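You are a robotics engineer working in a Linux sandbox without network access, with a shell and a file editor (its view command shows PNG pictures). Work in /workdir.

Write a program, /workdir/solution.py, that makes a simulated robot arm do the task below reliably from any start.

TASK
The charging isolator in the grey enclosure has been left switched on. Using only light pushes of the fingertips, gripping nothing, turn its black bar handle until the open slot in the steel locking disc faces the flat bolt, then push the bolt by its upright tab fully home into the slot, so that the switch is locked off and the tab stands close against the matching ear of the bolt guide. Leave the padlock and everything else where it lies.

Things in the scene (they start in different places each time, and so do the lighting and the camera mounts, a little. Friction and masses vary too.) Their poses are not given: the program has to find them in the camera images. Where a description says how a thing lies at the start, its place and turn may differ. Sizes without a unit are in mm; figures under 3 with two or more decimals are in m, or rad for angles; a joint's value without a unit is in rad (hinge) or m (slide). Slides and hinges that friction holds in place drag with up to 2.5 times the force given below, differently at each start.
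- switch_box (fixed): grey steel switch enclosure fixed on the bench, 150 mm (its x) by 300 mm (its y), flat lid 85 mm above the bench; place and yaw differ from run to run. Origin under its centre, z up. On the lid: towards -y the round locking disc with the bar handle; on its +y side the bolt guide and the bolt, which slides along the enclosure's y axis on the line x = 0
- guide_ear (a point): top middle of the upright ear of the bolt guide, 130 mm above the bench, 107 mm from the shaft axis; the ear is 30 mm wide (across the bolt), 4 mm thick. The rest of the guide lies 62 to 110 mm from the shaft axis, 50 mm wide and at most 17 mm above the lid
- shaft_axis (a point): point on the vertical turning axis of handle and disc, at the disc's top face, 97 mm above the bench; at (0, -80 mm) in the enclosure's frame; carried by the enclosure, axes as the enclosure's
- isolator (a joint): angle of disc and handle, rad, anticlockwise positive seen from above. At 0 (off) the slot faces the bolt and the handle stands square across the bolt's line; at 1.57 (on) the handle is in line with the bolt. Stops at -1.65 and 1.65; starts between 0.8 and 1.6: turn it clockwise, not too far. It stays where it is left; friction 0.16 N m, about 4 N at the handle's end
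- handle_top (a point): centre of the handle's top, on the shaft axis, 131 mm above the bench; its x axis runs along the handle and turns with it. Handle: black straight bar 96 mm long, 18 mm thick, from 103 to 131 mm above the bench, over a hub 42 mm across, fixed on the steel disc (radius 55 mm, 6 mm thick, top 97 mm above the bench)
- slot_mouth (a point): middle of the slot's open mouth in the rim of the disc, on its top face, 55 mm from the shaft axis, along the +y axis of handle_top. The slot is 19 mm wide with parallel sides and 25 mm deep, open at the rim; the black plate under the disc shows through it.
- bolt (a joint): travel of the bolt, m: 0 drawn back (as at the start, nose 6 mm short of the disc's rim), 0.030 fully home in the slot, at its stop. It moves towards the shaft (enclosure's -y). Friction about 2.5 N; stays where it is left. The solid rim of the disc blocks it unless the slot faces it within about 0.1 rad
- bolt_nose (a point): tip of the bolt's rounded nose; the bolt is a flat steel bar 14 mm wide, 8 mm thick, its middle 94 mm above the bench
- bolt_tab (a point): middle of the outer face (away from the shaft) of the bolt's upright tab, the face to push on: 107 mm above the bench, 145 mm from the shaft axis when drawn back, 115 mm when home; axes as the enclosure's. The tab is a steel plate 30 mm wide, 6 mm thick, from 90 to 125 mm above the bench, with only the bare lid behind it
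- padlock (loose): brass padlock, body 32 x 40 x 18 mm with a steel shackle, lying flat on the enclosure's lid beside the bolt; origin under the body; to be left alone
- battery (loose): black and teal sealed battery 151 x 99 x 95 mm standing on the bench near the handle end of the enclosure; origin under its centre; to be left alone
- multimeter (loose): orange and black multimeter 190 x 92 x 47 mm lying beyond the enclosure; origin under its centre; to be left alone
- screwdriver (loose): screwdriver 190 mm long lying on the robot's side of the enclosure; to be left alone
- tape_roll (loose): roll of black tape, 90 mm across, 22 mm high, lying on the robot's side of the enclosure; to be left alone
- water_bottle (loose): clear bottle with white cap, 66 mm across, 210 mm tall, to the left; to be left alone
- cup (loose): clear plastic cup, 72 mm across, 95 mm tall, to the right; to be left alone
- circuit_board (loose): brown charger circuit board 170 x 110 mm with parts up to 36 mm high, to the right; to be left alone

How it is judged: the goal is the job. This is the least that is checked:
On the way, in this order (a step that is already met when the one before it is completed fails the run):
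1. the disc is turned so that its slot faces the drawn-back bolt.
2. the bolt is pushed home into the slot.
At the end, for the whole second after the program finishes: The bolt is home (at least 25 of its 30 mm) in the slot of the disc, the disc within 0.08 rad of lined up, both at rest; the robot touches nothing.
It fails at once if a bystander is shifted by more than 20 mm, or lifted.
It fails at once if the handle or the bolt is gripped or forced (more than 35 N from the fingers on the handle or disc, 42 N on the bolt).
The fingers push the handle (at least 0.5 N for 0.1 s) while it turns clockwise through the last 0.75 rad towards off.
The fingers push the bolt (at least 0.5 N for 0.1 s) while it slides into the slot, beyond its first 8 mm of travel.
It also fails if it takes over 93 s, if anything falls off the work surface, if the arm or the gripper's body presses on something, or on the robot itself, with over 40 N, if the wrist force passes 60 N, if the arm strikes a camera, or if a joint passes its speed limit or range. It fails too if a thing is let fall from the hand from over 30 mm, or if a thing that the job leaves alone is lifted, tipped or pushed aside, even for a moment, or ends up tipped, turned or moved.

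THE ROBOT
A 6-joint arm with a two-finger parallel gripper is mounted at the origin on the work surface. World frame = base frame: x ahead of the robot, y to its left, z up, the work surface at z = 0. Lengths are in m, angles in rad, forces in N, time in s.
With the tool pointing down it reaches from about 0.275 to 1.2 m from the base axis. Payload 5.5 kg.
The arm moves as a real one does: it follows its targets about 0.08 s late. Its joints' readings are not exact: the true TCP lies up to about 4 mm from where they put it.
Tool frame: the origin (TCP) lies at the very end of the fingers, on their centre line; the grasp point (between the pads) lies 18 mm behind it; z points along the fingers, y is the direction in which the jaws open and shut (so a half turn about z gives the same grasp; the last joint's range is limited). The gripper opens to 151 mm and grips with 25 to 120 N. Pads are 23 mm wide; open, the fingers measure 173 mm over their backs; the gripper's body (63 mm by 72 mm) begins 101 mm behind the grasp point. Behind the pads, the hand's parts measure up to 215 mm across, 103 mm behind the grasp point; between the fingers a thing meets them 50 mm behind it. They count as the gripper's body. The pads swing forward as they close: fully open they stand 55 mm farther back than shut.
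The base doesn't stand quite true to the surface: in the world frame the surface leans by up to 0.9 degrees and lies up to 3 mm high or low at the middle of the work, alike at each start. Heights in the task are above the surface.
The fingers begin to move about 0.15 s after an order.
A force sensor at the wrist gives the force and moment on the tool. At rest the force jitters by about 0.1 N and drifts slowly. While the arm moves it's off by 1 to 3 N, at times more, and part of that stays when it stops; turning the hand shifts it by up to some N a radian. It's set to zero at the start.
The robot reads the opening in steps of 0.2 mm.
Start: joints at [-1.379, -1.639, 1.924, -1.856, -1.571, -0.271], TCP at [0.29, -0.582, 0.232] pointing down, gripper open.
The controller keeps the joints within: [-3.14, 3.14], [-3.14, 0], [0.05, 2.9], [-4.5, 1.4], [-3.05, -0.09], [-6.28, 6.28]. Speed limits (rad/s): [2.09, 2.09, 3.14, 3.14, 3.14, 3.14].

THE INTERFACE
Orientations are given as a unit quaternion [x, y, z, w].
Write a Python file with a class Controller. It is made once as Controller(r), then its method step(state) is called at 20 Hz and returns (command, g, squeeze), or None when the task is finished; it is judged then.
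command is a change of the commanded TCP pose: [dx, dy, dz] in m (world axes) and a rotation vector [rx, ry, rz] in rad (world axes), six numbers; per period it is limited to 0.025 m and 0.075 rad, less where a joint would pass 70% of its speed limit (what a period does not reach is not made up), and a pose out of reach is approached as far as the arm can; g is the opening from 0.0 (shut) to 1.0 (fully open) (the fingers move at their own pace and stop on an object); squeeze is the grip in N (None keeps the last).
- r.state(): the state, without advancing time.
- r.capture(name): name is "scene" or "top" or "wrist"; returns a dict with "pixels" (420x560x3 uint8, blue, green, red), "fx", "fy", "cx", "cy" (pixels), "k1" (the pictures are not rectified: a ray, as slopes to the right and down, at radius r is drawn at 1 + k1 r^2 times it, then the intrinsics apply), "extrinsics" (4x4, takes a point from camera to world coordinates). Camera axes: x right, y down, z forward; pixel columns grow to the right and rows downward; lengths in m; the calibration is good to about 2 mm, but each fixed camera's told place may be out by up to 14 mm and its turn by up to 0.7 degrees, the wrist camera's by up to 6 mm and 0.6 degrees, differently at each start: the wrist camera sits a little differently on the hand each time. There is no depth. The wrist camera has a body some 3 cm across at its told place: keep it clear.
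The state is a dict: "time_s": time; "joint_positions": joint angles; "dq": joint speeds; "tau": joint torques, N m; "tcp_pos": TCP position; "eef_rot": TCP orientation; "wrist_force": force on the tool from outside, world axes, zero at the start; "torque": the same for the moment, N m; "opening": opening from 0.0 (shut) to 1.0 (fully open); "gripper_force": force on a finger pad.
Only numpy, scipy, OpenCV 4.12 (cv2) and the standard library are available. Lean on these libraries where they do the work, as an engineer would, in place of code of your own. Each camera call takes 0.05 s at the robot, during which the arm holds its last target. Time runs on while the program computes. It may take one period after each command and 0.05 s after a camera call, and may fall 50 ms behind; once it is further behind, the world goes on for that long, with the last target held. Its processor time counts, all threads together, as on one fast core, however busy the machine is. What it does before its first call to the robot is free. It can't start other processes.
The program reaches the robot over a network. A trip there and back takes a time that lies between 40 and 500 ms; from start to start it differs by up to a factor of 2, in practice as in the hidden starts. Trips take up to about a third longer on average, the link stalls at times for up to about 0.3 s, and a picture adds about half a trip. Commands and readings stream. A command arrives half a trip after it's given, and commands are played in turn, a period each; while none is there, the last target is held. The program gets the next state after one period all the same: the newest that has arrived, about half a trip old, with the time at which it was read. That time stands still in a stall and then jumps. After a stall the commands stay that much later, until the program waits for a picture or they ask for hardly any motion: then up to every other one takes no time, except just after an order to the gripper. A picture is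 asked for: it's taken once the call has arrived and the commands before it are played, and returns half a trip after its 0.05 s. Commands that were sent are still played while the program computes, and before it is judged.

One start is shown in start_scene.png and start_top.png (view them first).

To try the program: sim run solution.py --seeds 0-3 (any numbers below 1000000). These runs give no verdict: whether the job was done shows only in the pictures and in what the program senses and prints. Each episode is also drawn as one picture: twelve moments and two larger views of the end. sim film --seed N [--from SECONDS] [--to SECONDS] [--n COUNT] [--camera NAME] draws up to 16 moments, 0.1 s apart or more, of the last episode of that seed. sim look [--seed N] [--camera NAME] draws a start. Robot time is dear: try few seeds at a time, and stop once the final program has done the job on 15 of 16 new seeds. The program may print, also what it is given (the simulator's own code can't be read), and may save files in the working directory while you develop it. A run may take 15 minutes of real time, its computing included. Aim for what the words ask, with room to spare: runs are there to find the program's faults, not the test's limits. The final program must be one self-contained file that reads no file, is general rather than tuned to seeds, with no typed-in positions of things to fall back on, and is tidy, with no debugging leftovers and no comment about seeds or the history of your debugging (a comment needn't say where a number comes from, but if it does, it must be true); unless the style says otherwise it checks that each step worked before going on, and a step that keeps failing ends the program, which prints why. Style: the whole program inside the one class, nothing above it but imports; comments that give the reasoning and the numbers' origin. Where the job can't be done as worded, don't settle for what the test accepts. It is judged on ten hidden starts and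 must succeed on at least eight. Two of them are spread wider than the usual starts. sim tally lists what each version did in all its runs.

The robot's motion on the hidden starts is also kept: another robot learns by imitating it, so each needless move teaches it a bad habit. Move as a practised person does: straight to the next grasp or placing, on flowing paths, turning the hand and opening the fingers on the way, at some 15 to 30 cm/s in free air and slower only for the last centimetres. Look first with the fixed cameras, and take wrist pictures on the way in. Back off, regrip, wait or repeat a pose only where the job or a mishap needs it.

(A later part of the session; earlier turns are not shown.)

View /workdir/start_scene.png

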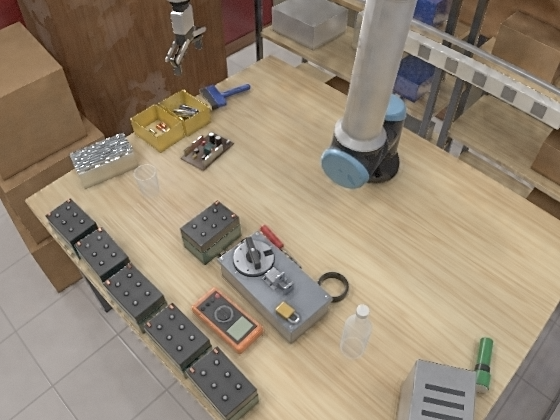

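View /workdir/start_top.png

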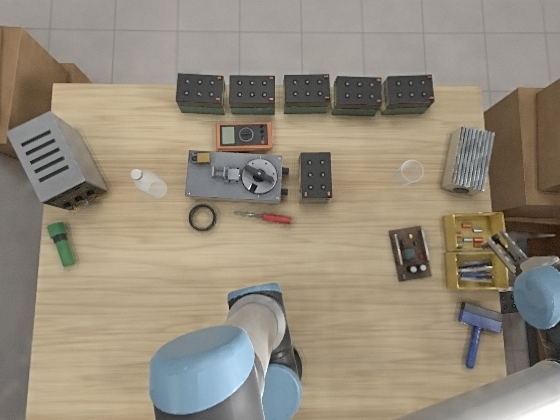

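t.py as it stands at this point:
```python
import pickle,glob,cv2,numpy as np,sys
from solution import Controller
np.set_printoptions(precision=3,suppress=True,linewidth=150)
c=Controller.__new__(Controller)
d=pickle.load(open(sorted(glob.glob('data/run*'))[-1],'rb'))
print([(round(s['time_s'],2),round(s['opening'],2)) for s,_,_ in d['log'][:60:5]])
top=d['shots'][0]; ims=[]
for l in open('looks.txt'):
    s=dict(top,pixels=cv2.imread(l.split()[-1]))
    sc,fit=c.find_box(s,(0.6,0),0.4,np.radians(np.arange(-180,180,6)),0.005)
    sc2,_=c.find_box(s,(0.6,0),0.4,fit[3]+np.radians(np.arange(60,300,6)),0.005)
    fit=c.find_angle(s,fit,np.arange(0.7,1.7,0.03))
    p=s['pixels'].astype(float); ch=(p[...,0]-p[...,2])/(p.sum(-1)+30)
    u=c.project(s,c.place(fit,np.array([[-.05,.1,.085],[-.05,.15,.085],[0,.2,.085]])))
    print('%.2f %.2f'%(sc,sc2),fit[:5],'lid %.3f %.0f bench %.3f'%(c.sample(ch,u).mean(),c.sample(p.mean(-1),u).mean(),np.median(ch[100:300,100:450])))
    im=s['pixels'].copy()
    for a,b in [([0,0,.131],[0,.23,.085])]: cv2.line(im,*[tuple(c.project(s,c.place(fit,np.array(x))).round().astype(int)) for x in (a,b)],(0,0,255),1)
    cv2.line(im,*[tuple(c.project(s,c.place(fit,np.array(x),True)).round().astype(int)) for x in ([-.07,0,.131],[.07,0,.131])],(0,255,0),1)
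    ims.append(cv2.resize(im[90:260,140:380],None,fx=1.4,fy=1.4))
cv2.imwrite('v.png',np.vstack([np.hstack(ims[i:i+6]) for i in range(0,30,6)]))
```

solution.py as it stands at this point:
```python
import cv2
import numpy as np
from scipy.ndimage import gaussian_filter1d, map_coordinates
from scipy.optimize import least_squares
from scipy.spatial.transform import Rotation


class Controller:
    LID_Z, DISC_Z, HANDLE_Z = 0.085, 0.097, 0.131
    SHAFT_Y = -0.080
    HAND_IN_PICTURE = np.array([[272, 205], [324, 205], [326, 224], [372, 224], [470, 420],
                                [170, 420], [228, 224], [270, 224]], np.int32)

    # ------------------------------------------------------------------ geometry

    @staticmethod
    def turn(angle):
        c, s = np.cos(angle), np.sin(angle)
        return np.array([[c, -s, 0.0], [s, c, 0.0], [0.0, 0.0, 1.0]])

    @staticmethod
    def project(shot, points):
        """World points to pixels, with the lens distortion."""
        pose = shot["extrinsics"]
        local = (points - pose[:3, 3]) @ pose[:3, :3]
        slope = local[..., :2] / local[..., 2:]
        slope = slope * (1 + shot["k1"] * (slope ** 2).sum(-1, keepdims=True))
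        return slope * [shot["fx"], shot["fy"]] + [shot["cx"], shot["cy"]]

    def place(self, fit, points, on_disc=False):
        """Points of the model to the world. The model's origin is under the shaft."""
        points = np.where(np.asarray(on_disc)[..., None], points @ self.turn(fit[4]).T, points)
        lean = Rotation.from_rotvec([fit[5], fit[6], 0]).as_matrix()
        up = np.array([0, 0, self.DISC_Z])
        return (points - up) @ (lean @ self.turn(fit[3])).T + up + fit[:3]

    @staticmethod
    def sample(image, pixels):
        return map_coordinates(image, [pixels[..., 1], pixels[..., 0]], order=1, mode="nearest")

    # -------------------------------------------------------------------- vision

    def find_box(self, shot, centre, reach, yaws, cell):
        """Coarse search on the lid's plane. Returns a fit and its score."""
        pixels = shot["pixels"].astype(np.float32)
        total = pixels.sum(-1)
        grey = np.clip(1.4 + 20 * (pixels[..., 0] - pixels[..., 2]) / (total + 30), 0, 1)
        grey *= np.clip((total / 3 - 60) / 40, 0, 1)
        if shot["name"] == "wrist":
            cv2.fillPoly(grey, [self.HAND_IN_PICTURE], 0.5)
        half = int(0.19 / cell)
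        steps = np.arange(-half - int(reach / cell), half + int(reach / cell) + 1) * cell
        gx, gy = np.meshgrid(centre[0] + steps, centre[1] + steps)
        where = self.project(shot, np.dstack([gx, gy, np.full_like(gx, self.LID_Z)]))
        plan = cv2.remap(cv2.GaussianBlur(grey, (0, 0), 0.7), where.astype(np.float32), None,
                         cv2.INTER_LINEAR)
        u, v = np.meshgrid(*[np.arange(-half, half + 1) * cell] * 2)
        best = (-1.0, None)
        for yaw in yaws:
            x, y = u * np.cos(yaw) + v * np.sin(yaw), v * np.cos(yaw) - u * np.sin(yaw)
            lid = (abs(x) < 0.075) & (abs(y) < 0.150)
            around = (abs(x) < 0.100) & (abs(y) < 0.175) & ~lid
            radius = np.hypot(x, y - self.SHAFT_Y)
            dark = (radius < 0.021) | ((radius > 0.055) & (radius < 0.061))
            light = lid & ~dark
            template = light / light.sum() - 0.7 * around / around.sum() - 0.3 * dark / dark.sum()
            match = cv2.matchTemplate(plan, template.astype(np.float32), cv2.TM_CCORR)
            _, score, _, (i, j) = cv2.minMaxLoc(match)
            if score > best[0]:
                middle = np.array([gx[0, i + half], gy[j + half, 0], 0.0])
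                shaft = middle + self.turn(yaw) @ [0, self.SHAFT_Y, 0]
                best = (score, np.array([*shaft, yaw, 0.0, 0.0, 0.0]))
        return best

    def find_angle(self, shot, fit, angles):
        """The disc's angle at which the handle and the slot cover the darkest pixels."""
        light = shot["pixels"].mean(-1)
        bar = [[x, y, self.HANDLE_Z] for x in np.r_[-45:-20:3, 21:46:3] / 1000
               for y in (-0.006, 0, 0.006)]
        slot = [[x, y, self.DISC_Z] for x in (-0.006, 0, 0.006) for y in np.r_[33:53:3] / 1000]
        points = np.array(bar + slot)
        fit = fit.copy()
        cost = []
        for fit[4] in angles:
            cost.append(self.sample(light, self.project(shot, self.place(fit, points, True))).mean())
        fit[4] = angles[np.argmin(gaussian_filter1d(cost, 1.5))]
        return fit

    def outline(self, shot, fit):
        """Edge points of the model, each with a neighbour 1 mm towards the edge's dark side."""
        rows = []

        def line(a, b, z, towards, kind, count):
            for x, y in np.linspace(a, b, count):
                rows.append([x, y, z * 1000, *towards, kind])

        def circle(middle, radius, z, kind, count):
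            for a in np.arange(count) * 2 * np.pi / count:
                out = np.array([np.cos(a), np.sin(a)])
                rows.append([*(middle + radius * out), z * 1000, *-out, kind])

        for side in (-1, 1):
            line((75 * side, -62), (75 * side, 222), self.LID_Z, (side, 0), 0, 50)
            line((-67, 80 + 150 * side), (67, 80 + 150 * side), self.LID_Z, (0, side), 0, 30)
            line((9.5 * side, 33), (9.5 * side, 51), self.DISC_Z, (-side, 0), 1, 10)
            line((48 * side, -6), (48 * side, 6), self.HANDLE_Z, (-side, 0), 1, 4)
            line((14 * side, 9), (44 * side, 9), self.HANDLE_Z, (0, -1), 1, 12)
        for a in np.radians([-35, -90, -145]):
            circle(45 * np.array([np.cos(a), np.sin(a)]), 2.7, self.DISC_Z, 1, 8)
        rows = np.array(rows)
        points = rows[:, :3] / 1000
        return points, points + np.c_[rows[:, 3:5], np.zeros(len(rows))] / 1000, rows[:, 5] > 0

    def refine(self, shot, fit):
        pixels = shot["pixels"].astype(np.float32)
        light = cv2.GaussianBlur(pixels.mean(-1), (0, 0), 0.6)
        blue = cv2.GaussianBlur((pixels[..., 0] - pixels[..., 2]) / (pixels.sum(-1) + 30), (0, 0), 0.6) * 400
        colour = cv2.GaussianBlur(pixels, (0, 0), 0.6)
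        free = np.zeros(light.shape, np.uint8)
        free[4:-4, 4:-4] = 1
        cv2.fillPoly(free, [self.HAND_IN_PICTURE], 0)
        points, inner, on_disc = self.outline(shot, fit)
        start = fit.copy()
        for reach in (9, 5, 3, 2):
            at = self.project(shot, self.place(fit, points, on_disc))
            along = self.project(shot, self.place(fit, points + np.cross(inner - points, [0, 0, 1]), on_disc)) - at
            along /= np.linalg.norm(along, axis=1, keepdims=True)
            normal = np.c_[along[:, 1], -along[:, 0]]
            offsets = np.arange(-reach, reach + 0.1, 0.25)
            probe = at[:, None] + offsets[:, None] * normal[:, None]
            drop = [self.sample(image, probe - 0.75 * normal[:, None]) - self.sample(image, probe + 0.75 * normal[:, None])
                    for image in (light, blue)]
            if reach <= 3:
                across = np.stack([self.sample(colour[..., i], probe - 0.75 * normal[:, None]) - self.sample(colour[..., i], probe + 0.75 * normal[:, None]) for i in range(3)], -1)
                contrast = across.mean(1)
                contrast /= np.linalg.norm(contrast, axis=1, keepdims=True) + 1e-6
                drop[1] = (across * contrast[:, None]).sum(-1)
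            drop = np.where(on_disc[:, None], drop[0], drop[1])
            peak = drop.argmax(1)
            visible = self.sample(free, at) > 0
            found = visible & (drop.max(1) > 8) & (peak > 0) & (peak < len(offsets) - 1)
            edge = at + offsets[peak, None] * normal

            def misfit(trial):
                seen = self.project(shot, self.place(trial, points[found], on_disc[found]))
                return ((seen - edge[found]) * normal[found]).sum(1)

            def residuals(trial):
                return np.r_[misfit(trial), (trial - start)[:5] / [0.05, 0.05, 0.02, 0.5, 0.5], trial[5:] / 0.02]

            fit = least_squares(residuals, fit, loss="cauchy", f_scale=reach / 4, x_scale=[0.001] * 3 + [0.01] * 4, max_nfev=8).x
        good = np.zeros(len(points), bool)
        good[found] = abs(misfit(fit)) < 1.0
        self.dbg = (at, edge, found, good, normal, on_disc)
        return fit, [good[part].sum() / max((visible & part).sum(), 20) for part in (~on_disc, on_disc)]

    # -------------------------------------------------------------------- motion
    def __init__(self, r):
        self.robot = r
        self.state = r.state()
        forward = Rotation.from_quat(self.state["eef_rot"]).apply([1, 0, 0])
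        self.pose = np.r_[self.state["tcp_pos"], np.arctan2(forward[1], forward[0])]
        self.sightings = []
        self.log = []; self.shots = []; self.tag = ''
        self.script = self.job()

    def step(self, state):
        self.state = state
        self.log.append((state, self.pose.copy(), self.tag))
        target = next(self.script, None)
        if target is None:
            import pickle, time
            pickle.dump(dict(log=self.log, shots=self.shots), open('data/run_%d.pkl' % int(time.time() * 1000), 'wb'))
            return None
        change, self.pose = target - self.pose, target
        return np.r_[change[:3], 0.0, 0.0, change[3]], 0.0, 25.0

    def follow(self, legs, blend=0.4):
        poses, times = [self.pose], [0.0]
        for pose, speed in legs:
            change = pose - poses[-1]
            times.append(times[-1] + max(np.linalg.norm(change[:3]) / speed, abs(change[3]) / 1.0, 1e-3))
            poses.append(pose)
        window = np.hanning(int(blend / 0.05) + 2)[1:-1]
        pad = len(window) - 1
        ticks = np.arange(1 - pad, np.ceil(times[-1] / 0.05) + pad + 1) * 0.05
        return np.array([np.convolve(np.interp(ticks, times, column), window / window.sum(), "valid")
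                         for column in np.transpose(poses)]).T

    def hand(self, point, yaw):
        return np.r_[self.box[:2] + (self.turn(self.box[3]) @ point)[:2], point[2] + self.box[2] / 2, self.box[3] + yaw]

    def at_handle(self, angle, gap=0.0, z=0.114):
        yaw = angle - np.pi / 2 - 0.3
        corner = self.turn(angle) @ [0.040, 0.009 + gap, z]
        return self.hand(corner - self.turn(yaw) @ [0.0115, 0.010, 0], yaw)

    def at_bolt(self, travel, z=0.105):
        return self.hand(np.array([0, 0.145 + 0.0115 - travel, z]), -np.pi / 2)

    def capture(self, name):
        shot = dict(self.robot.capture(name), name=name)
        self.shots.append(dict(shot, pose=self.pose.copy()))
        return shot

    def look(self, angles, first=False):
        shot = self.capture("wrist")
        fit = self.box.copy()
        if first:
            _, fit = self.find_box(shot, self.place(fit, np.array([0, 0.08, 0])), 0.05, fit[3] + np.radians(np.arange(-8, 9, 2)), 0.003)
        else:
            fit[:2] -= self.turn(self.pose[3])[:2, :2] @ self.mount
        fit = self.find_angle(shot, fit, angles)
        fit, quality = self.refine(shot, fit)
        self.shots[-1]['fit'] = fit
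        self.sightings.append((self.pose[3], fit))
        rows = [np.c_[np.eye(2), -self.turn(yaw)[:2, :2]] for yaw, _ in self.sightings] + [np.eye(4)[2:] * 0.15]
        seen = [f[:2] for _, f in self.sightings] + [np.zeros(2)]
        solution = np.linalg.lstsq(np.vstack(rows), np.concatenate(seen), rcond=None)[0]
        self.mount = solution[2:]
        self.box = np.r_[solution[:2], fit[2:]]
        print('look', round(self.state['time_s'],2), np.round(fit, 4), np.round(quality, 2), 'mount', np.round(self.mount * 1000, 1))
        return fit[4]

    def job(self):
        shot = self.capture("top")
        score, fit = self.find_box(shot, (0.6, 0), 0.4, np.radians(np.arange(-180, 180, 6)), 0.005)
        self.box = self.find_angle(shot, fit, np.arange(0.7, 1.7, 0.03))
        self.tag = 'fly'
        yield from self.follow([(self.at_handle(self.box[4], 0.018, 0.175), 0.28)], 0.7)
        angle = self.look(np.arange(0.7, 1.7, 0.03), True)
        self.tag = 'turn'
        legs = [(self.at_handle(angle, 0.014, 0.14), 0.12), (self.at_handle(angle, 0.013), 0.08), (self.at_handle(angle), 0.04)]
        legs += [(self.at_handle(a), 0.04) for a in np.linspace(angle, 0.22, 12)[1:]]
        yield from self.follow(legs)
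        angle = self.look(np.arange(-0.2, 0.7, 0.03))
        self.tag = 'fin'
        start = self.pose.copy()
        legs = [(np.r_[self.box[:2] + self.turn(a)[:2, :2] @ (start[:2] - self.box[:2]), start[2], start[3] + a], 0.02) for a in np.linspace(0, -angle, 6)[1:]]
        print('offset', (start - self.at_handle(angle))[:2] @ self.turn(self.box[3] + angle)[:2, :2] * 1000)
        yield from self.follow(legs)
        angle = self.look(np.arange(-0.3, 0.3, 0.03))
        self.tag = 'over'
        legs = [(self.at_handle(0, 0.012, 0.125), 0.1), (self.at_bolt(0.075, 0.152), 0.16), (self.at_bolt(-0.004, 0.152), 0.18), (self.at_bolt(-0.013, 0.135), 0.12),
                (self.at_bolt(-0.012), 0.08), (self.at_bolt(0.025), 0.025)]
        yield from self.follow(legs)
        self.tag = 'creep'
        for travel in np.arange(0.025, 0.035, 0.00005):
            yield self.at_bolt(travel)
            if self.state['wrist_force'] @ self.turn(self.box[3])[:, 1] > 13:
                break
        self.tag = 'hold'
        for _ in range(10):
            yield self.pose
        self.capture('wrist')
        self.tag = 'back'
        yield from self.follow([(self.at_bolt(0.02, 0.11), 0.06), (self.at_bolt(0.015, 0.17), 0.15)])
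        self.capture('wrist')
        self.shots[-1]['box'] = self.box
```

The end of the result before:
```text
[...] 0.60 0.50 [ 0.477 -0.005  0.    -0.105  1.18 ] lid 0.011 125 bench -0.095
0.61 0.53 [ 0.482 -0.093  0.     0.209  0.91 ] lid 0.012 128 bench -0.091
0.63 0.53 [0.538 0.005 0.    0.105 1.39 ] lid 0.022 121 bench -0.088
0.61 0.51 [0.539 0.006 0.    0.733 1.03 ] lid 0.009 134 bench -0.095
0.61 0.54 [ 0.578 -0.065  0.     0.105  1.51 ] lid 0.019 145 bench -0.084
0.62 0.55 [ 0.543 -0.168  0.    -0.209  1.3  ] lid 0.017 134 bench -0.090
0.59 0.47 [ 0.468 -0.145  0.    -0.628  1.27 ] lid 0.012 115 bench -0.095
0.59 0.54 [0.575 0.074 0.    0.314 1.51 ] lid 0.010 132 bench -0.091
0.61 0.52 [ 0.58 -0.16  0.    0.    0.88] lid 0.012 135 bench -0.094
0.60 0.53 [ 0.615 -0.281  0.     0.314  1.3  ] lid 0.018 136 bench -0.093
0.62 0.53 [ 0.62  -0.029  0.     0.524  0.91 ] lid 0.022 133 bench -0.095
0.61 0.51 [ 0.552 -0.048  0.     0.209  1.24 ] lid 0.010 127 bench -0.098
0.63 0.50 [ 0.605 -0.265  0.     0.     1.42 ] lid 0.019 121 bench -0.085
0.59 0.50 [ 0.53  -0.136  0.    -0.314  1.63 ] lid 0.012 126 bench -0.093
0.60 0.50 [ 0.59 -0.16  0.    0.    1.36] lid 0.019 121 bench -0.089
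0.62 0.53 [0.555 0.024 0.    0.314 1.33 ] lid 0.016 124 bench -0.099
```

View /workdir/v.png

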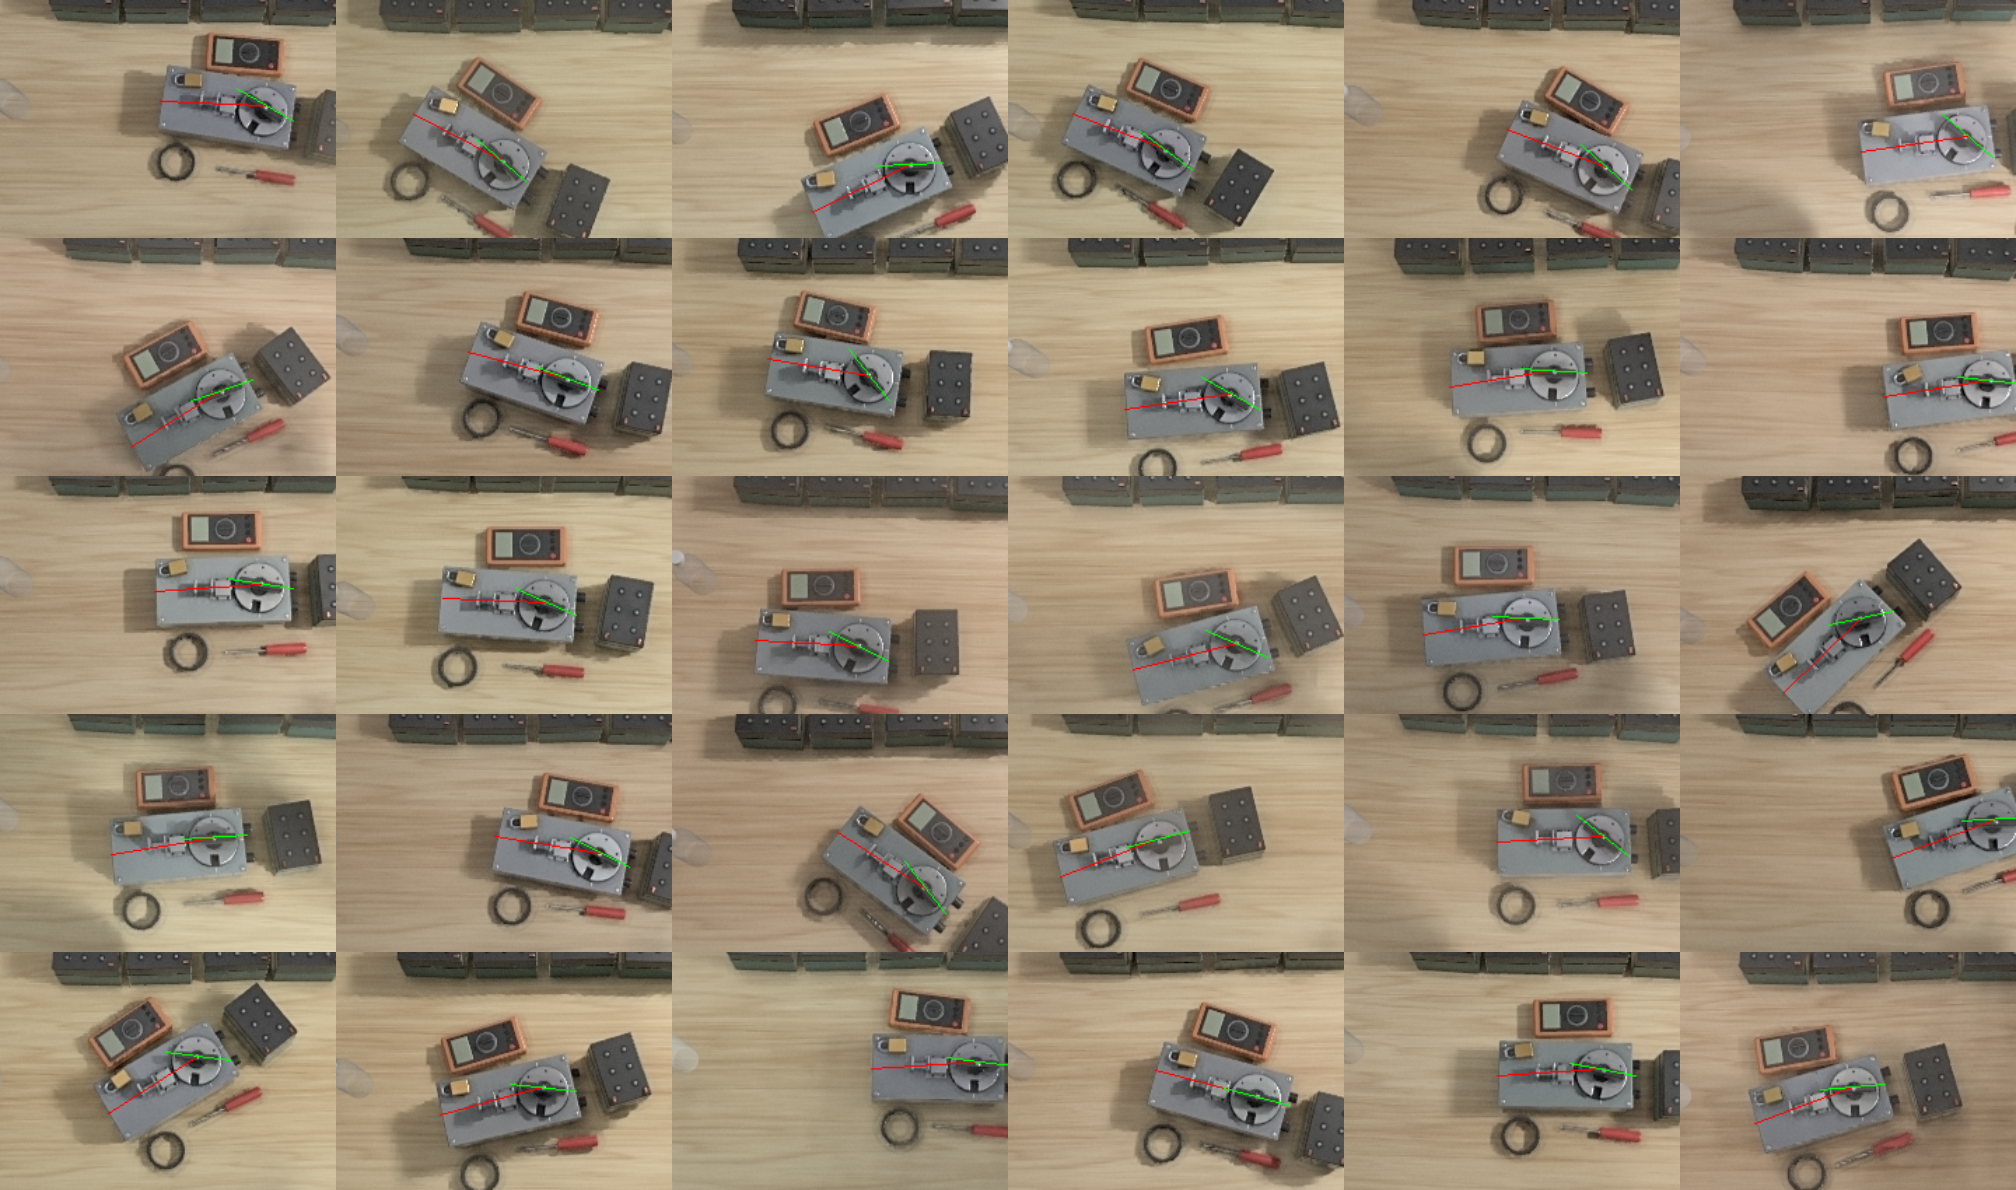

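```bash
cd /workdir; cat > solution.py <<'E'
import cv2
import numpy as np
from scipy.ndimage import gaussian_filter1d, map_coordinates
from scipy.optimize import least_squares
from scipy.spatial.transform import Rotation


class Controller:
    """Turns the isolator off and pushes its bolt home, with the tips of the shut fingers.

    The top camera finds the enclosure; the wrist camera then measures it closely. The fingers
    push the handle along an arc, stop a little short, and finish by the angle a picture shows to
    be left. They then pass over the bolt guide and push the tab until the stop is felt.

    The model's frame has the enclosure's axes and its origin on the bench under the shaft.
    A "fit" is [x, y, z of that origin, yaw, disc angle, lean about x, lean about y].
    A "pose" is [x, y, z of the TCP, yaw of the tool's x axis], the tool pointing down. The wrist
    camera sits on the tool's +x side, so pushing with that side keeps the work in view.
    """

    PERIOD = 0.05

    # From the task's description.
    LID_Z, DISC_Z, HANDLE_Z = 0.085, 0.097, 0.131
    SHAFT_TO_MIDDLE = 0.080
    HANDLE_HALF_THICK = 0.009
    TAB_Y, STROKE = 0.145, 0.030
    TIP_FRONT = 0.0115  # half the pads' 23 mm width

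    TIP_SIDE = 0.010  # half the thickness of the two shut fingertips, from wrist pictures
    # The shut hand's outline in the wrist picture, widened for the camera's uncertain seat.
    HAND_IN_PICTURE = np.array([[272, 205], [324, 205], [326, 224], [372, 224], [470, 420],
                                [170, 420], [228, 224], [270, 224]], np.int32)

    # The handle is 48 mm long each way: 40 mm gives a long lever and room for the camera's error.
    LEVER = 0.040
    # The hand is turned this far ahead of the handle, so that always its outer corner pushes.
    LEAD = 0.3
    # Until it has been seen from two sides the handle may be out by the camera's 6 mm and 0.6
    # degrees, some 8 mm. So the fingers come down 13 mm from it, and stop 8 / 40 rad short.
    GAP, SHORT = 0.013, 0.2
    # The 14 mm bolt has 2.5 mm each side in the 19 mm slot: 0.045 rad at the rim.
    LINED_UP = 0.03
    # Fingertip heights: half way between disc and handle top; half way between lid and tab top;
    # and 20 mm over the handle and the ear.
    TURN_Z, PUSH_Z, CLEAR_Z = 0.114, 0.105, 0.151
    # Friction asks for 10 N at most (2.5 x 0.16 N m on the lever); 35 N counts as forcing.
    TOO_HARD = 28.0
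    TRIES = 3

    class Failed(Exception):
        """A step did not work; the message says why."""

    def __init__(self, r):
        self.robot = r
        self.state = r.state()
        self.pose = self.measured_pose()  # the pose last commanded
        self.box = None  # the best fit so far
        self.sightings = []  # the hand's yaw and the fit, for each wrist picture
        self.seat = np.zeros(2)  # the wrist camera's error along the tool's forward and left
        self.script = self.job()

    def step(self, state):
        self.state = state
        target = next(self.script, None)
        if target is None:
            return None
        change, self.pose = target - self.pose, target
        # The fingers shut on nothing during the first move and stay shut.
        return np.r_[change[:3], 0.0, 0.0, change[3]], 0.0, 25.0

    # ------------------------------------------------------------------------------- the job
    # These are generators: each yields one target pose per period.

    def job(self):
        try:
            self.survey()
            yield from self.approach()
            yield from self.turn_off()
            yield from self.lock()
            print("Locked off: the bolt is home in the slot.")
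        except self.Failed as reason:
            print(f"Stopped: {reason}")
            # The measured pose is older than the command, so going there unloads any contact.
            free = self.measured_pose()
            above = np.r_[free[:2], max(free[2], self.CLEAR_Z), free[3]]
            yield from self.path([(free, 0.1), (above, 0.1)])

    def survey(self):
        """Find the enclosure with a fixed camera, to some 25 mm."""
        for name in ("top", "scene", "top"):
            shot = self.capture(name)
            # The search covers the bench ahead of the robot, from 0.2 to 1.0 m.
            score, fit = self.find_box(shot, (0.6, 0.0), 0.4, np.radians(np.r_[-180:180:6]), 0.005)
            if score > 0.4:  # the enclosure scores about 0.6
                self.box = self.find_angle(shot, fit, np.r_[0.7:1.7:0.03])
                return
        raise self.Failed("the fixed cameras do not show the enclosure")

    def approach(self):
        """Fly to just above the place where the push begins, and look from there."""
        yield from self.move([(self.at_handle(self.box[4], 1, 0.018, 0.175), 0.28)], blend=0.7)
        for _ in range(40):
            if self.state["opening"] < 0.02:
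                return self.look(np.r_[0.7:1.7:0.03])
            yield self.pose
        raise self.Failed("the fingers do not shut")

    def turn_off(self):
        """Push the handle until a picture shows the slot facing the bolt."""
        touching = 0  # +1 or -1: the end of the handle that the fingers are on
        for _ in range(1 + self.TRIES):
            angle = self.box[4]
            # Clockwise is a push on the handle's +x end; an overshoot is undone on its -x end.
            end = 1 if angle > 0 else -1
            if end == touching:
                # The fingers are on the handle, so it turns just as far as the hand swings.
                legs = [(self.swung(-part * angle), 0.025) for part in np.linspace(0, 1, 6)[1:]]
                goal = 0.0
            else:
                legs = []
                if touching:
                    legs = [(self.at_handle(angle, touching, self.GAP, self.CLEAR_Z), 0.1),
                            (self.at_handle(angle, end, self.GAP, self.CLEAR_Z), 0.15)]
                legs += [(self.at_handle(angle, end, self.GAP, self.HANDLE_Z + 0.01), 0.14),
                         (self.at_handle(angle, end, self.GAP), 0.09)]
                goal = end * min(self.SHORT, abs(angle) / 2)
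                legs += [(self.at_handle(a, end), 0.045) for a in np.linspace(angle, goal, 12)]
                touching = end
            yield from self.move(legs)
            self.look(goal + np.r_[-0.4:0.6:0.03])
            if abs(self.box[4]) < self.LINED_UP:
                return
        raise self.Failed(f"the disc stays {self.box[4]:.2f} rad from off")

    def lock(self):
        """Go over the guide, push the bolt home, let go, and check it in a picture."""
        # Leaving along the bolt's line takes the fingers straight away from the handle.
        away = self.pose + np.r_[self.spin(self.box[3]) @ [0, 0.012, 0.011], 0]
        legs = [(away, 0.1), (self.at_bolt(0.075, self.CLEAR_Z), 0.17),
                (self.at_bolt(-0.004, self.CLEAR_Z), 0.2)]
        for _ in range(self.TRIES):
            legs += [(self.at_bolt(-0.013, 0.135), 0.14), (self.at_bolt(-0.012), 0.09)]
            stop = yield from self.push_bolt(legs)
            travel = self.travel(self.pose)
            yield from self.path([(self.at_bolt(travel - 0.007), 0.06),
                                  (self.at_bolt(travel - 0.015, self.CLEAR_Z), 0.15)])
            shot, fit = self.measure(np.r_[-0.3:0.3:0.03])
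            if abs(fit[4]) > 0.06:
                raise self.Failed(f"the disc has moved to {fit[4]:.2f} rad from off")
            gap = self.gap_at_nose(shot, fit)
            if stop is not None and abs(stop - self.STROKE) < 0.005 and gap < 0.004:
                return
            legs = [(self.at_bolt(-0.010, self.CLEAR_Z), 0.15)]
        felt = "no stop was felt" if stop is None else f"it stopped at {stop * 1000:.0f} mm"
        raise self.Failed(f"the bolt is not home: {felt}, {gap * 1000:.0f} mm of the slot is empty")

    def push_bolt(self, legs):
        """Come down behind the tab and push it. Returns the travel at which it stopped, or None.

        Against the stop the force was measured to rise by some 12 N per mm, and a reading comes
        about 0.5 s after its command. So the push slows to 1.3 mm/s just before the stop is due,
        which adds about 8 N before it is noticed.
        """
        fast, creep = 0.03, 0.0013
        outward = self.spin(self.box[3])[:, 1]
        # The way in flows into the push: its slowing-down tail is left out.
        way_in = self.path(legs + [(self.at_bolt(0.01), fast)])
        yield from self.guarded(way_in[:np.argmax([
            self.travel(pose) > 0 and pose[2] < self.at_bolt(0)[2] + 0.001 for pose in way_in])])

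        travel, due = self.travel(self.pose), self.STROKE
        unloaded, touched, sliding = self.state["wrist_force"] @ outward, False, []
        while travel < self.STROKE + 0.005:
            travel += np.clip((due - 0.0003 - travel) / 0.25, creep, fast) * self.PERIOD
            yield from self.guarded([self.at_bolt(travel)])
            reached = self.travel(self.measured_pose())
            force = self.state["wrist_force"] @ outward
            if not touched and reached < -0.004:
                unloaded = force
            elif not touched and force > unloaded + 1.8:  # the bolt drags with 2.5 N or more
                # A tab met sooner than expected has its stop that much sooner too.
                touched, due = True, min(due, reached + self.STROKE)
            if 0.005 < reached < 0.022:
                sliding.append(force)
            if len(sliding) > 2 and force > np.median(sliding) + 3.0:
                return reached
        return None

    # -------------------------------------------------------------------------------- motion

    @staticmethod
    def spin(angle):
        c, s = np.cos(angle), np.sin(angle)
        return np.array([[c, -s, 0.0], [s, c, 0.0], [0.0, 0.0, 1.0]])

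    def measured_pose(self):
        forward = Rotation.from_quat(self.state["eef_rot"]).apply([1, 0, 0])
        yaw = np.arctan2(forward[1], forward[0])
        # Kept on the same winding as the commanded yaw, once there is one.
        near = getattr(self, "pose", [yaw])[-1]
        return np.r_[self.state["tcp_pos"], np.unwrap([near, yaw])[1]]

    def hand(self, point, yaw):
        """The pose for a TCP point and yaw given in the model's frame."""
        # The seen height (camera out by up to 6 mm) and the told height (bench and arm out by 3
        # and 4 mm) are about equally good, so their mean is used.
        origin = self.box[:3] * [1, 1, 0.5]
        return np.r_[origin + self.spin(self.box[3]) @ point, self.box[3] + yaw]

    def at_handle(self, angle, end, gap=0.0, z=TURN_Z):
        """The fingers' outer front corner, gap away from the slot's side of the handle's end."""
        yaw = angle - np.pi / 2 - end * self.LEAD
        corner = self.spin(angle) @ [end * self.LEVER, self.HANDLE_HALF_THICK + gap, z]
        return self.hand(corner - self.spin(yaw) @ [self.TIP_FRONT, end * self.TIP_SIDE, 0], yaw)

    def at_bolt(self, travel, z=PUSH_Z):
        """The fingers' front flat on the tab, with the bolt at this travel."""
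        return self.hand([0, self.TAB_Y + self.TIP_FRONT - travel, z], -np.pi / 2)

    def travel(self, pose):
        """The inverse of at_bolt."""
        return (self.at_bolt(0) - pose)[:3] @ self.spin(self.box[3])[:, 1]

    def swung(self, angle):
        """The present pose, turned about the shaft."""
        axis = np.r_[self.box[:2], 0]
        return np.r_[axis + self.spin(angle) @ (self.pose[:3] - axis), self.pose[3] + angle]

    def path(self, legs, blend=0.4):
        """One pose per period through legs of (pose, speed), from rest to rest.

        Averaging over blend seconds rounds the corners and softens the start and the stop.
        """
        poses, times = [self.pose], [0.0]
        for pose, speed in legs:
            change = pose - poses[-1]
            # The hand turns at 1.2 rad/s at most; commands are cut off at 1.5 rad/s.
            needed = max(np.linalg.norm(change[:3]) / speed, abs(change[3]) / 1.2, 1e-3)
            times.append(times[-1] + needed)
            poses.append(pose)
        window = np.hanning(round(blend / self.PERIOD) + 2)[1:-1]
        ticks = np.arange(2 - len(window), np.ceil(times[-1] / self.PERIOD) + len(window))
        return np.transpose([
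            np.convolve(np.interp(ticks * self.PERIOD, times, column), window / window.sum(), "valid")
            for column in np.transpose(poses)])

    def guarded(self, poses):
        for pose in poses:
            force = np.linalg.norm(self.state["wrist_force"])
            if force > self.TOO_HARD:
                raise self.Failed(f"the fingers met {force:.0f} N, more than a light push")
            yield pose

    def move(self, legs, blend=0.4):
        return self.guarded(self.path(legs, blend))

    # -------------------------------------------------------------------------------- vision

    def capture(self, name):
        return dict(self.robot.capture(name), name=name)

    def measure(self, angles):
        """A wrist picture and the model's fit to it; the disc's angle is one near angles."""
        for attempt in range(self.TRIES):
            shot = self.capture("wrist")
            fit = self.box.copy()
            fit[:2] -= self.spin(self.pose[3])[:2, :2] @ self.seat
            if attempt or not self.sightings:
                middle = self.place(fit, np.array([0, self.SHAFT_TO_MIDDLE, 0]))
                _, fit = self.find_box(shot, middle, 0.05, fit[3] + np.radians(np.r_[-8:9:2]), 0.003)
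            fit, agreement = self.refine(shot, self.find_angle(shot, fit, angles))
            if agreement > 0.45:  # a true fit has 0.7 or more of its edge points in agreement
                return shot, fit
        raise self.Failed("the enclosure's outline is not found in the wrist pictures")

    def look(self, angles):
        """Update the enclosure's place and the disc's angle from a wrist picture.

        The camera's error turns with the hand while the enclosure stays put, so pictures at
        different yaws tell the two apart: seen = true - spin(yaw) seat.
        """
        _, fit = self.measure(angles)
        self.sightings.append((self.pose[3], fit))
        fits = np.array([seen for _, seen in self.sightings])
        rows = [np.c_[np.eye(2), -self.spin(yaw)[:2, :2]] for yaw, _ in self.sightings]
        rows.append(0.15 * np.eye(4)[2:])  # a weak pull to no error: 0.6 mm of noise against 4 mm
        solution = np.linalg.lstsq(np.vstack(rows), np.r_[fits[:, :2].ravel(), 0, 0], rcond=None)[0]
        self.seat = solution[2:]
        self.box = np.r_[solution[:2], fits[:, 2:4].mean(0), fit[4], 0.0, 0.0]

    @staticmethod
    def project(shot, points):
        """World points to pixels, with the lens distortion."""
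        camera = shot["extrinsics"]
        local = (points - camera[:3, 3]) @ camera[:3, :3]
        slope = local[..., :2] / local[..., 2:]
        slope = slope * (1 + shot["k1"] * (slope ** 2).sum(-1, keepdims=True))
        return slope * [shot["fx"], shot["fy"]] + [shot["cx"], shot["cy"]]

    def place(self, fit, points, on_disc=False):
        """Model points to the world; those on the disc turn with it."""
        points = np.where(np.asarray(on_disc)[..., None], points @ self.spin(fit[4]).T, points)
        # Leaning about the disc's centre keeps an uncertain lean out of the disc's place.
        pivot = np.array([0, 0, self.DISC_Z])
        lean = Rotation.from_rotvec([fit[5], fit[6], 0]).as_matrix()
        return (points - pivot) @ (lean @ self.spin(fit[3])).T + pivot + fit[:3]

    @staticmethod
    def sample(image, pixels):
        return map_coordinates(image, [pixels[..., 1], pixels[..., 0]], order=1, mode="nearest")

    @staticmethod
    def blueness(pixels):
        """About +0.015 on the grey lid and -0.09 on the wooden bench, in light and in shadow."""
        return (pixels[..., 0] - pixels[..., 2]) / (pixels.sum(-1) + 30)

    def find_box(self, shot, centre, reach, yaws, cell):
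        """Slide a template of the lid over a plan view of the picture. Returns score and fit."""
        pixels = shot["pixels"].astype(np.float32)
        light = pixels.mean(-1)
        # 1 where it is as grey as the lid; 0 where it is wood-coloured or much darker than usual.
        grey = np.clip((self.blueness(pixels) + 0.07) / 0.05, 0, 1)
        grey *= np.clip((light / np.median(light) - 0.5) / 0.25, 0, 1)
        if shot["name"] == "wrist":
            cv2.fillPoly(grey, [self.HAND_IN_PICTURE], 0.5)
        half = int(0.19 / cell)
        span = half + int(reach / cell)
        steps = np.arange(-span, span + 1) * cell
        gx, gy = np.meshgrid(centre[0] + steps, centre[1] + steps)
        where = self.project(shot, np.dstack([gx, gy, np.full_like(gx, self.LID_Z)]))
        plan = cv2.remap(cv2.GaussianBlur(grey, (0, 0), 0.7), where.astype(np.float32), None,
                         cv2.INTER_LINEAR)

        u, v = np.meshgrid(*[np.arange(-half, half + 1) * cell] * 2)
        found = []
        for yaw in yaws:
            x, y = u * np.cos(yaw) + v * np.sin(yaw), v * np.cos(yaw) - u * np.sin(yaw)
            lid = (abs(x) < 0.075) & (abs(y) < 0.150)
            around = (abs(x) < 0.100) & (abs(y) < 0.175) & ~lid
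            # The black hub and the dark ring round the disc tell the lid's two ends apart.
            radius = np.hypot(x, y + self.SHAFT_TO_MIDDLE)
            dark = (radius < 0.021) | ((radius > 0.055) & (radius < 0.061))
            lid &= ~dark
            template = lid / lid.sum() - 0.7 * around / around.sum() - 0.3 * dark / dark.sum()
            match = cv2.matchTemplate(plan, template.astype(np.float32), cv2.TM_CCORR)
            _, score, _, (i, j) = cv2.minMaxLoc(match)
            found.append((score, gx[0, i + half], gy[j + half, 0], yaw))
        score, x, y, yaw = max(found)
        shaft = [x, y, 0] - self.spin(yaw) @ [0, self.SHAFT_TO_MIDDLE, 0]
        return score, np.r_[shaft, yaw, 0.0, 0.0, 0.0]

    def find_angle(self, shot, fit, angles):
        """The fit with that disc angle at which handle and slot cover the darkest pixels."""
        light = shot["pixels"].mean(-1)
        across = (-0.006, 0.0, 0.006)
        bar = [[x / 1000, y, self.HANDLE_Z] for x in np.r_[-45:-20:3, 21:46:3] for y in across]
        slot = [[x, y / 1000, self.DISC_Z] for x in across for y in np.r_[33:53:3]]
        points = np.array(bar + slot)
        trials = [np.r_[fit[:4], angle, fit[5:]] for angle in angles]
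        cost = [self.sample(light, self.project(shot, self.place(trial, points, True))).mean()
                for trial in trials]
        return trials[np.argmin(gaussian_filter1d(cost, 1.5))]

    def outline(self):
        """Edge points of the model, the edges' directions, and which of them are on the disc.

        Seen from above, the darker side (for the lid, the bench) is left of the direction.
        """
        rows = []

        def line(start, stop, z, count, on_disc):
            along = np.subtract(stop, start) / np.linalg.norm(np.subtract(stop, start))
            rows.extend([*point / 1000, z, *along, 0, on_disc]
                        for point in np.linspace(start, stop, count))

        # In mm from the shaft, from the task's description, keeping clear of the corners.
        for s in (-1, 1):
            line((75 * s, 80 + 142 * s), (75 * s, 80 - 142 * s), self.LID_Z, 50, False)
            line((-67 * s, 80 + 150 * s), (67 * s, 80 + 150 * s), self.LID_Z, 30, False)
            line((9.5 * s, 42 - 9 * s), (9.5 * s, 42 + 9 * s), self.DISC_Z, 10, True)  # slot
            line((48 * s, -6 * s), (48 * s, 6 * s), self.HANDLE_Z, 4, True)  # handle's ends
            # Only the handle's far side is used: the near side mirrors the disc.
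            line((29 * s + 15, 9), (29 * s - 15, 9), self.HANDLE_Z, 12, True)
        # Three dark dots on the disc, measured in wrist pictures: 5.4 mm across, 45 mm out.
        for bearing in np.radians([-35, -90, -145]):
            middle = self.spin(bearing) @ [0.045, 0, self.DISC_Z]
            for a in np.radians(np.r_[0:360:45]):
                rows.append([*(middle + 0.0027 * self.spin(a)[:, 0]), *self.spin(a)[:, 1], True])
        rows = np.array(rows)
        return rows[:, :3], rows[:, 3:6], rows[:, 6] > 0

    def refine(self, shot, fit):
        """Pull the outline onto the picture's edges. Returns the fit and the share that agrees."""
        colour = cv2.GaussianBlur(shot["pixels"].astype(np.float32), (0, 0), 0.6)
        layers = [*cv2.split(colour), 400 * self.blueness(colour)]  # scaled to grey levels
        free = np.zeros(colour.shape[:2], np.uint8)
        free[4:-4, 4:-4] = 1
        cv2.fillPoly(free, [self.HAND_IN_PICTURE], 0)
        points, directions, on_disc = self.outline()
        start = fit

        def draw(trial, model):
            return self.project(shot, self.place(trial, model, on_disc))

        for reach in (9, 5, 3, 2):  # pixels searched to each side of the outline
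            at = draw(fit, points)
            along = draw(fit, points + 0.001 * directions) - at
            normal = np.c_[along[:, 1], -along[:, 0]] / np.linalg.norm(along, axis=1, keepdims=True)
            offsets = np.arange(-reach, reach + 0.1, 0.25)
            probe, nudge = at[:, None] + offsets[:, None] * normal[:, None], 0.75 * normal[:, None]
            drop = np.dstack([self.sample(layer, probe - nudge) - self.sample(layer, probe + nudge)
                              for layer in layers])
            # Blueness finds the lid's edge from afar but is blurred. Close in, the change from
            # the colour on one side to that on the other is sharper.
            lid_edge = drop[..., 3]
            if reach <= 3:
                contrast = drop[..., :3].mean(1, keepdims=True)
                contrast /= np.linalg.norm(contrast, axis=2, keepdims=True) + 1e-6
                lid_edge = (drop[..., :3] * contrast).sum(2)
            strength = np.where(on_disc[:, None], drop[..., :3].mean(2), lid_edge)
            peak = strength.argmax(1)
            visible = self.sample(free, at) > 0
            found = visible & (strength.max(1) > 8) & (peak > 0) & (peak < len(offsets) - 1)
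            edge = at + offsets[peak, None] * normal

            def misfit(trial):
                return ((draw(trial, points) - edge) * normal).sum(1)

            def residuals(trial):
                # Loose ties hold what a picture shows poorly, above all the lean (about 0.01).
                return np.r_[misfit(trial)[found], (trial - start) / [.05, .05, .02, .5, .5, .01, .01]]

            fit = least_squares(residuals, fit, loss="cauchy", f_scale=reach / 4, max_nfev=8,
                                x_scale=[0.001] * 3 + [0.01] * 4).x
        agrees = found & (abs(misfit(fit)) < 1.0)
        return fit, min(agrees[part].sum() / max(visible[part].sum(), 20)
                        for part in (on_disc, ~on_disc))

    def gap_at_nose(self, shot, fit):
        """The length of black floor on the slot's centre line: 1 mm when the bolt is home."""
        light = shot["pixels"].mean(-1)

        def strip(x):
            points = np.array([[x, y, self.DISC_Z] for y in np.r_[0.029:0.054:0.0005]])
            return self.sample(light, self.project(shot, self.place(fit, points, True)))

        # The floor shows beside the bolt in any case, and the disc's steel beside the slot.
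        floor = np.median(np.min([strip(x / 1000) for x in (-9, -8, -7, 7, 8, 9)], axis=0))
        steel = np.median([strip(x) for x in (-0.013, 0.013)])
        return 0.0005 * np.count_nonzero(strip(0.0) < floor + 0.35 * (steel - floor))
E
cat > devtail.py <<'E'

Base = Controller
class Controller(Base):
    def __init__(self, r):
        self.log=[]; self.shots=[]; self.tag='a'
        super().__init__(r)
    def step(self, st):
        self.log.append((st,self.pose.copy(),self.tag))
        out=super().step(st)
        if out is None:
            import pickle,time
            self.shots[-1]['box']=self.box
            pickle.dump(dict(log=self.log,shots=self.shots),open('data/run_%d.pkl'%int(time.time()*1000),'wb'))
            for t in 'ab':
                F=np.array([s['wrist_force'] for s,_,g in self.log if g==t]).reshape(-1,3)
                if len(F): print('peak',t,np.linalg.norm(F,axis=1).max().round(1),end='; ')
            print()
        return out
    def capture(self,name):
        s=super().capture(name); self.shots.append(dict(s,pose=self.pose.copy())); return s
    def refine(self,shot,fit):
        f,q=super().refine(shot,fit); self.shots[-1]['fit']=f
        print('t %.1f'%self.state['time_s'],' '.join('%.4f'%x for x in f),'q %.2f'%q); return f,q
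    def push_bolt(self,legs):
        self.tag='b'
        s=yield from super().push_bolt(legs)
        print('seat',(self.seat*1000).round(1),'stop',s and round(s*1000,1),'cmd %.1f'%(self.travel(self.pose)*1000),end=' '); return s
    def gap_at_nose(self,*a):
        g=super().gap_at_nose(*a); print('gap',g); return g
E
cat solution.py devtail.py > dev.py
python3 t.py | cut -c1-50 | awk '{print $1,$2}' | tr '\n' ';'; sim run dev.py --seeds 2-5
```

```text
[(0.0, 1.0),;0.60 0.52;0.61 0.56;0.60 0.50;0.63 0.52;0.62 0.54;0.61 0.58;0.61 0.51;0.63 0.51;0.59 0.50;0.61 0.51;0.63 0.51;0.61 0.53;0.59 0.50;0.60 0.50;0.59 0.48;0.61 0.52;0.64 0.53;0.62 0.51;0.61 0.55;0.62 0.55;0.60 0.47;0.59 0.54;0.61 0.53;0.60 0.53;0.63 0.54;0.62 0.52;0.63 0.48;0.60 0.51;0.60 0.50;0.62 0.54;seed 2: ran (14.61 s)
  peaks (forces smoothed over 0.04 s; joint_speed as a share of its limit): {'wrist_N': 16.7, 'joint_speed': 0.35}
  printed:
    t 3.1 0.5593 -0.1187 -0.0076 -0.3204 1.2775 0.0102 0.0041 q 0.86
    t 5.7 0.5636 -0.1159 -0.0077 -0.3180 0.2623 0.0158 -0.0016 q 0.94
    t 7.2 0.5647 -0.1161 -0.0071 -0.3218 0.0053 0.0150 -0.0017 q 0.90
    seat [4.2 2.1] stop 29.3 cmd 30.3 t 12.6 0.5621 -0.1165 -0.0069 -0.3146 -0.0051 -0.0109 0.0026 q 0.90
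    gap 0.0
    Locked off: the bolt is home in the slot.
    peak a 16.7; peak b 14.6; 
seed 3: ran (14.41 s, 0.06 s of it while the program computed)
  peaks (forces smoothed over 0.04 s; joint_speed as a share of its limit): {'wrist_N': 9.45, 'joint_speed': 0.35}
  printed:
    t 3.2 0.5567 -0.0581 -0.0054 0.1992 0.8657 0.0211 0.0030 q 0.84
    t 5.6 0.5563 -0.0587 -0.0055 0.1901 0.2178 0.0070 0.0010 q 0.95
    t 6.8 0.5564 -0.0587 -0.0047 0.1905 -0.0044 0.0123 -0.0114 q 0.89
    seat [-0.7 -0.5] stop 29.6 cmd 30.6 t 12.5 0.5570 -0.0592 -0.0051 0.1961 -0.0075 -0.0044 -0.0065 q 0.89
    gap 0.0
    Locked off: the bolt is home in the slot.
    peak a 8.9; peak b 9.5; 
seed 4: ran (15.82 s)
  peaks (forces smoothed over 0.04 s; joint_speed as a share of its limit): {'wrist_N': 14.39, 'joint_speed': 0.34}
  printed:
    t 3.2 0.4597 -0.0734 -0.0134 -0.6439 1.2853 0.0162 -0.0066 q 0.91
    t 6.2 0.4584 -0.0733 -0.0134 -0.6421 0.2184 0.0051 -0.0154 q 0.94
    t 7.6 0.4582 -0.0730 -0.0134 -0.6400 -0.0099 0.0004 -0.0211 q 0.94
    seat [-1.2 -0.1] stop 29.8 cmd 30.9 t 13.7 0.4591 -0.0739 -0.0154 -0.6432 -0.0013 0.0122 -0.0289 q 0.89
    gap 0.0
    Locked off: the bolt is home in the slot.
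    peak a 13.5; peak b 15.6; 
seed 5: ran (13.92 s)
  peaks (forces smoothed over 0.04 s; joint_speed as a share of its limit): {'wrist_N': 12.14, 'joint_speed': 0.34}
  printed:
    t 3.2 0.4796 -0.0730 -0.0117 -0.1117 0.8450 0.0187 0.0030 q 0.81
    t 5.7 0.4768 -0.0717 -0.0121 -0.1115 0.0842 0.0049 0.0053 q 0.94
    t 6.6 0.4766 -0.0714 -0.0115 -0.1113 -0.0025 0.0100 0.0020 q 0.94
    seat [-3.6  2.4] stop 28.9 cmd 30.0 t 12.1 0.4766 -0.0727 -0.0128 -0.1078 -0.0116 0.0096 0.0031 q 0.87
    gap 0.0
    Locked off: the bolt is home in the slot.
    peak a 12.3; peak b 12.4; 
seed 2 drawn, picture: /workdir/pics/film_10_2.png
seed 3 drawn, picture: /workdir/pics/film_10_3.png
seed 4 drawn, picture: /workdir/pics/film_10_4.png
seed 5 drawn, picture: /workdir/pics/film_10_5.png
4 run
```

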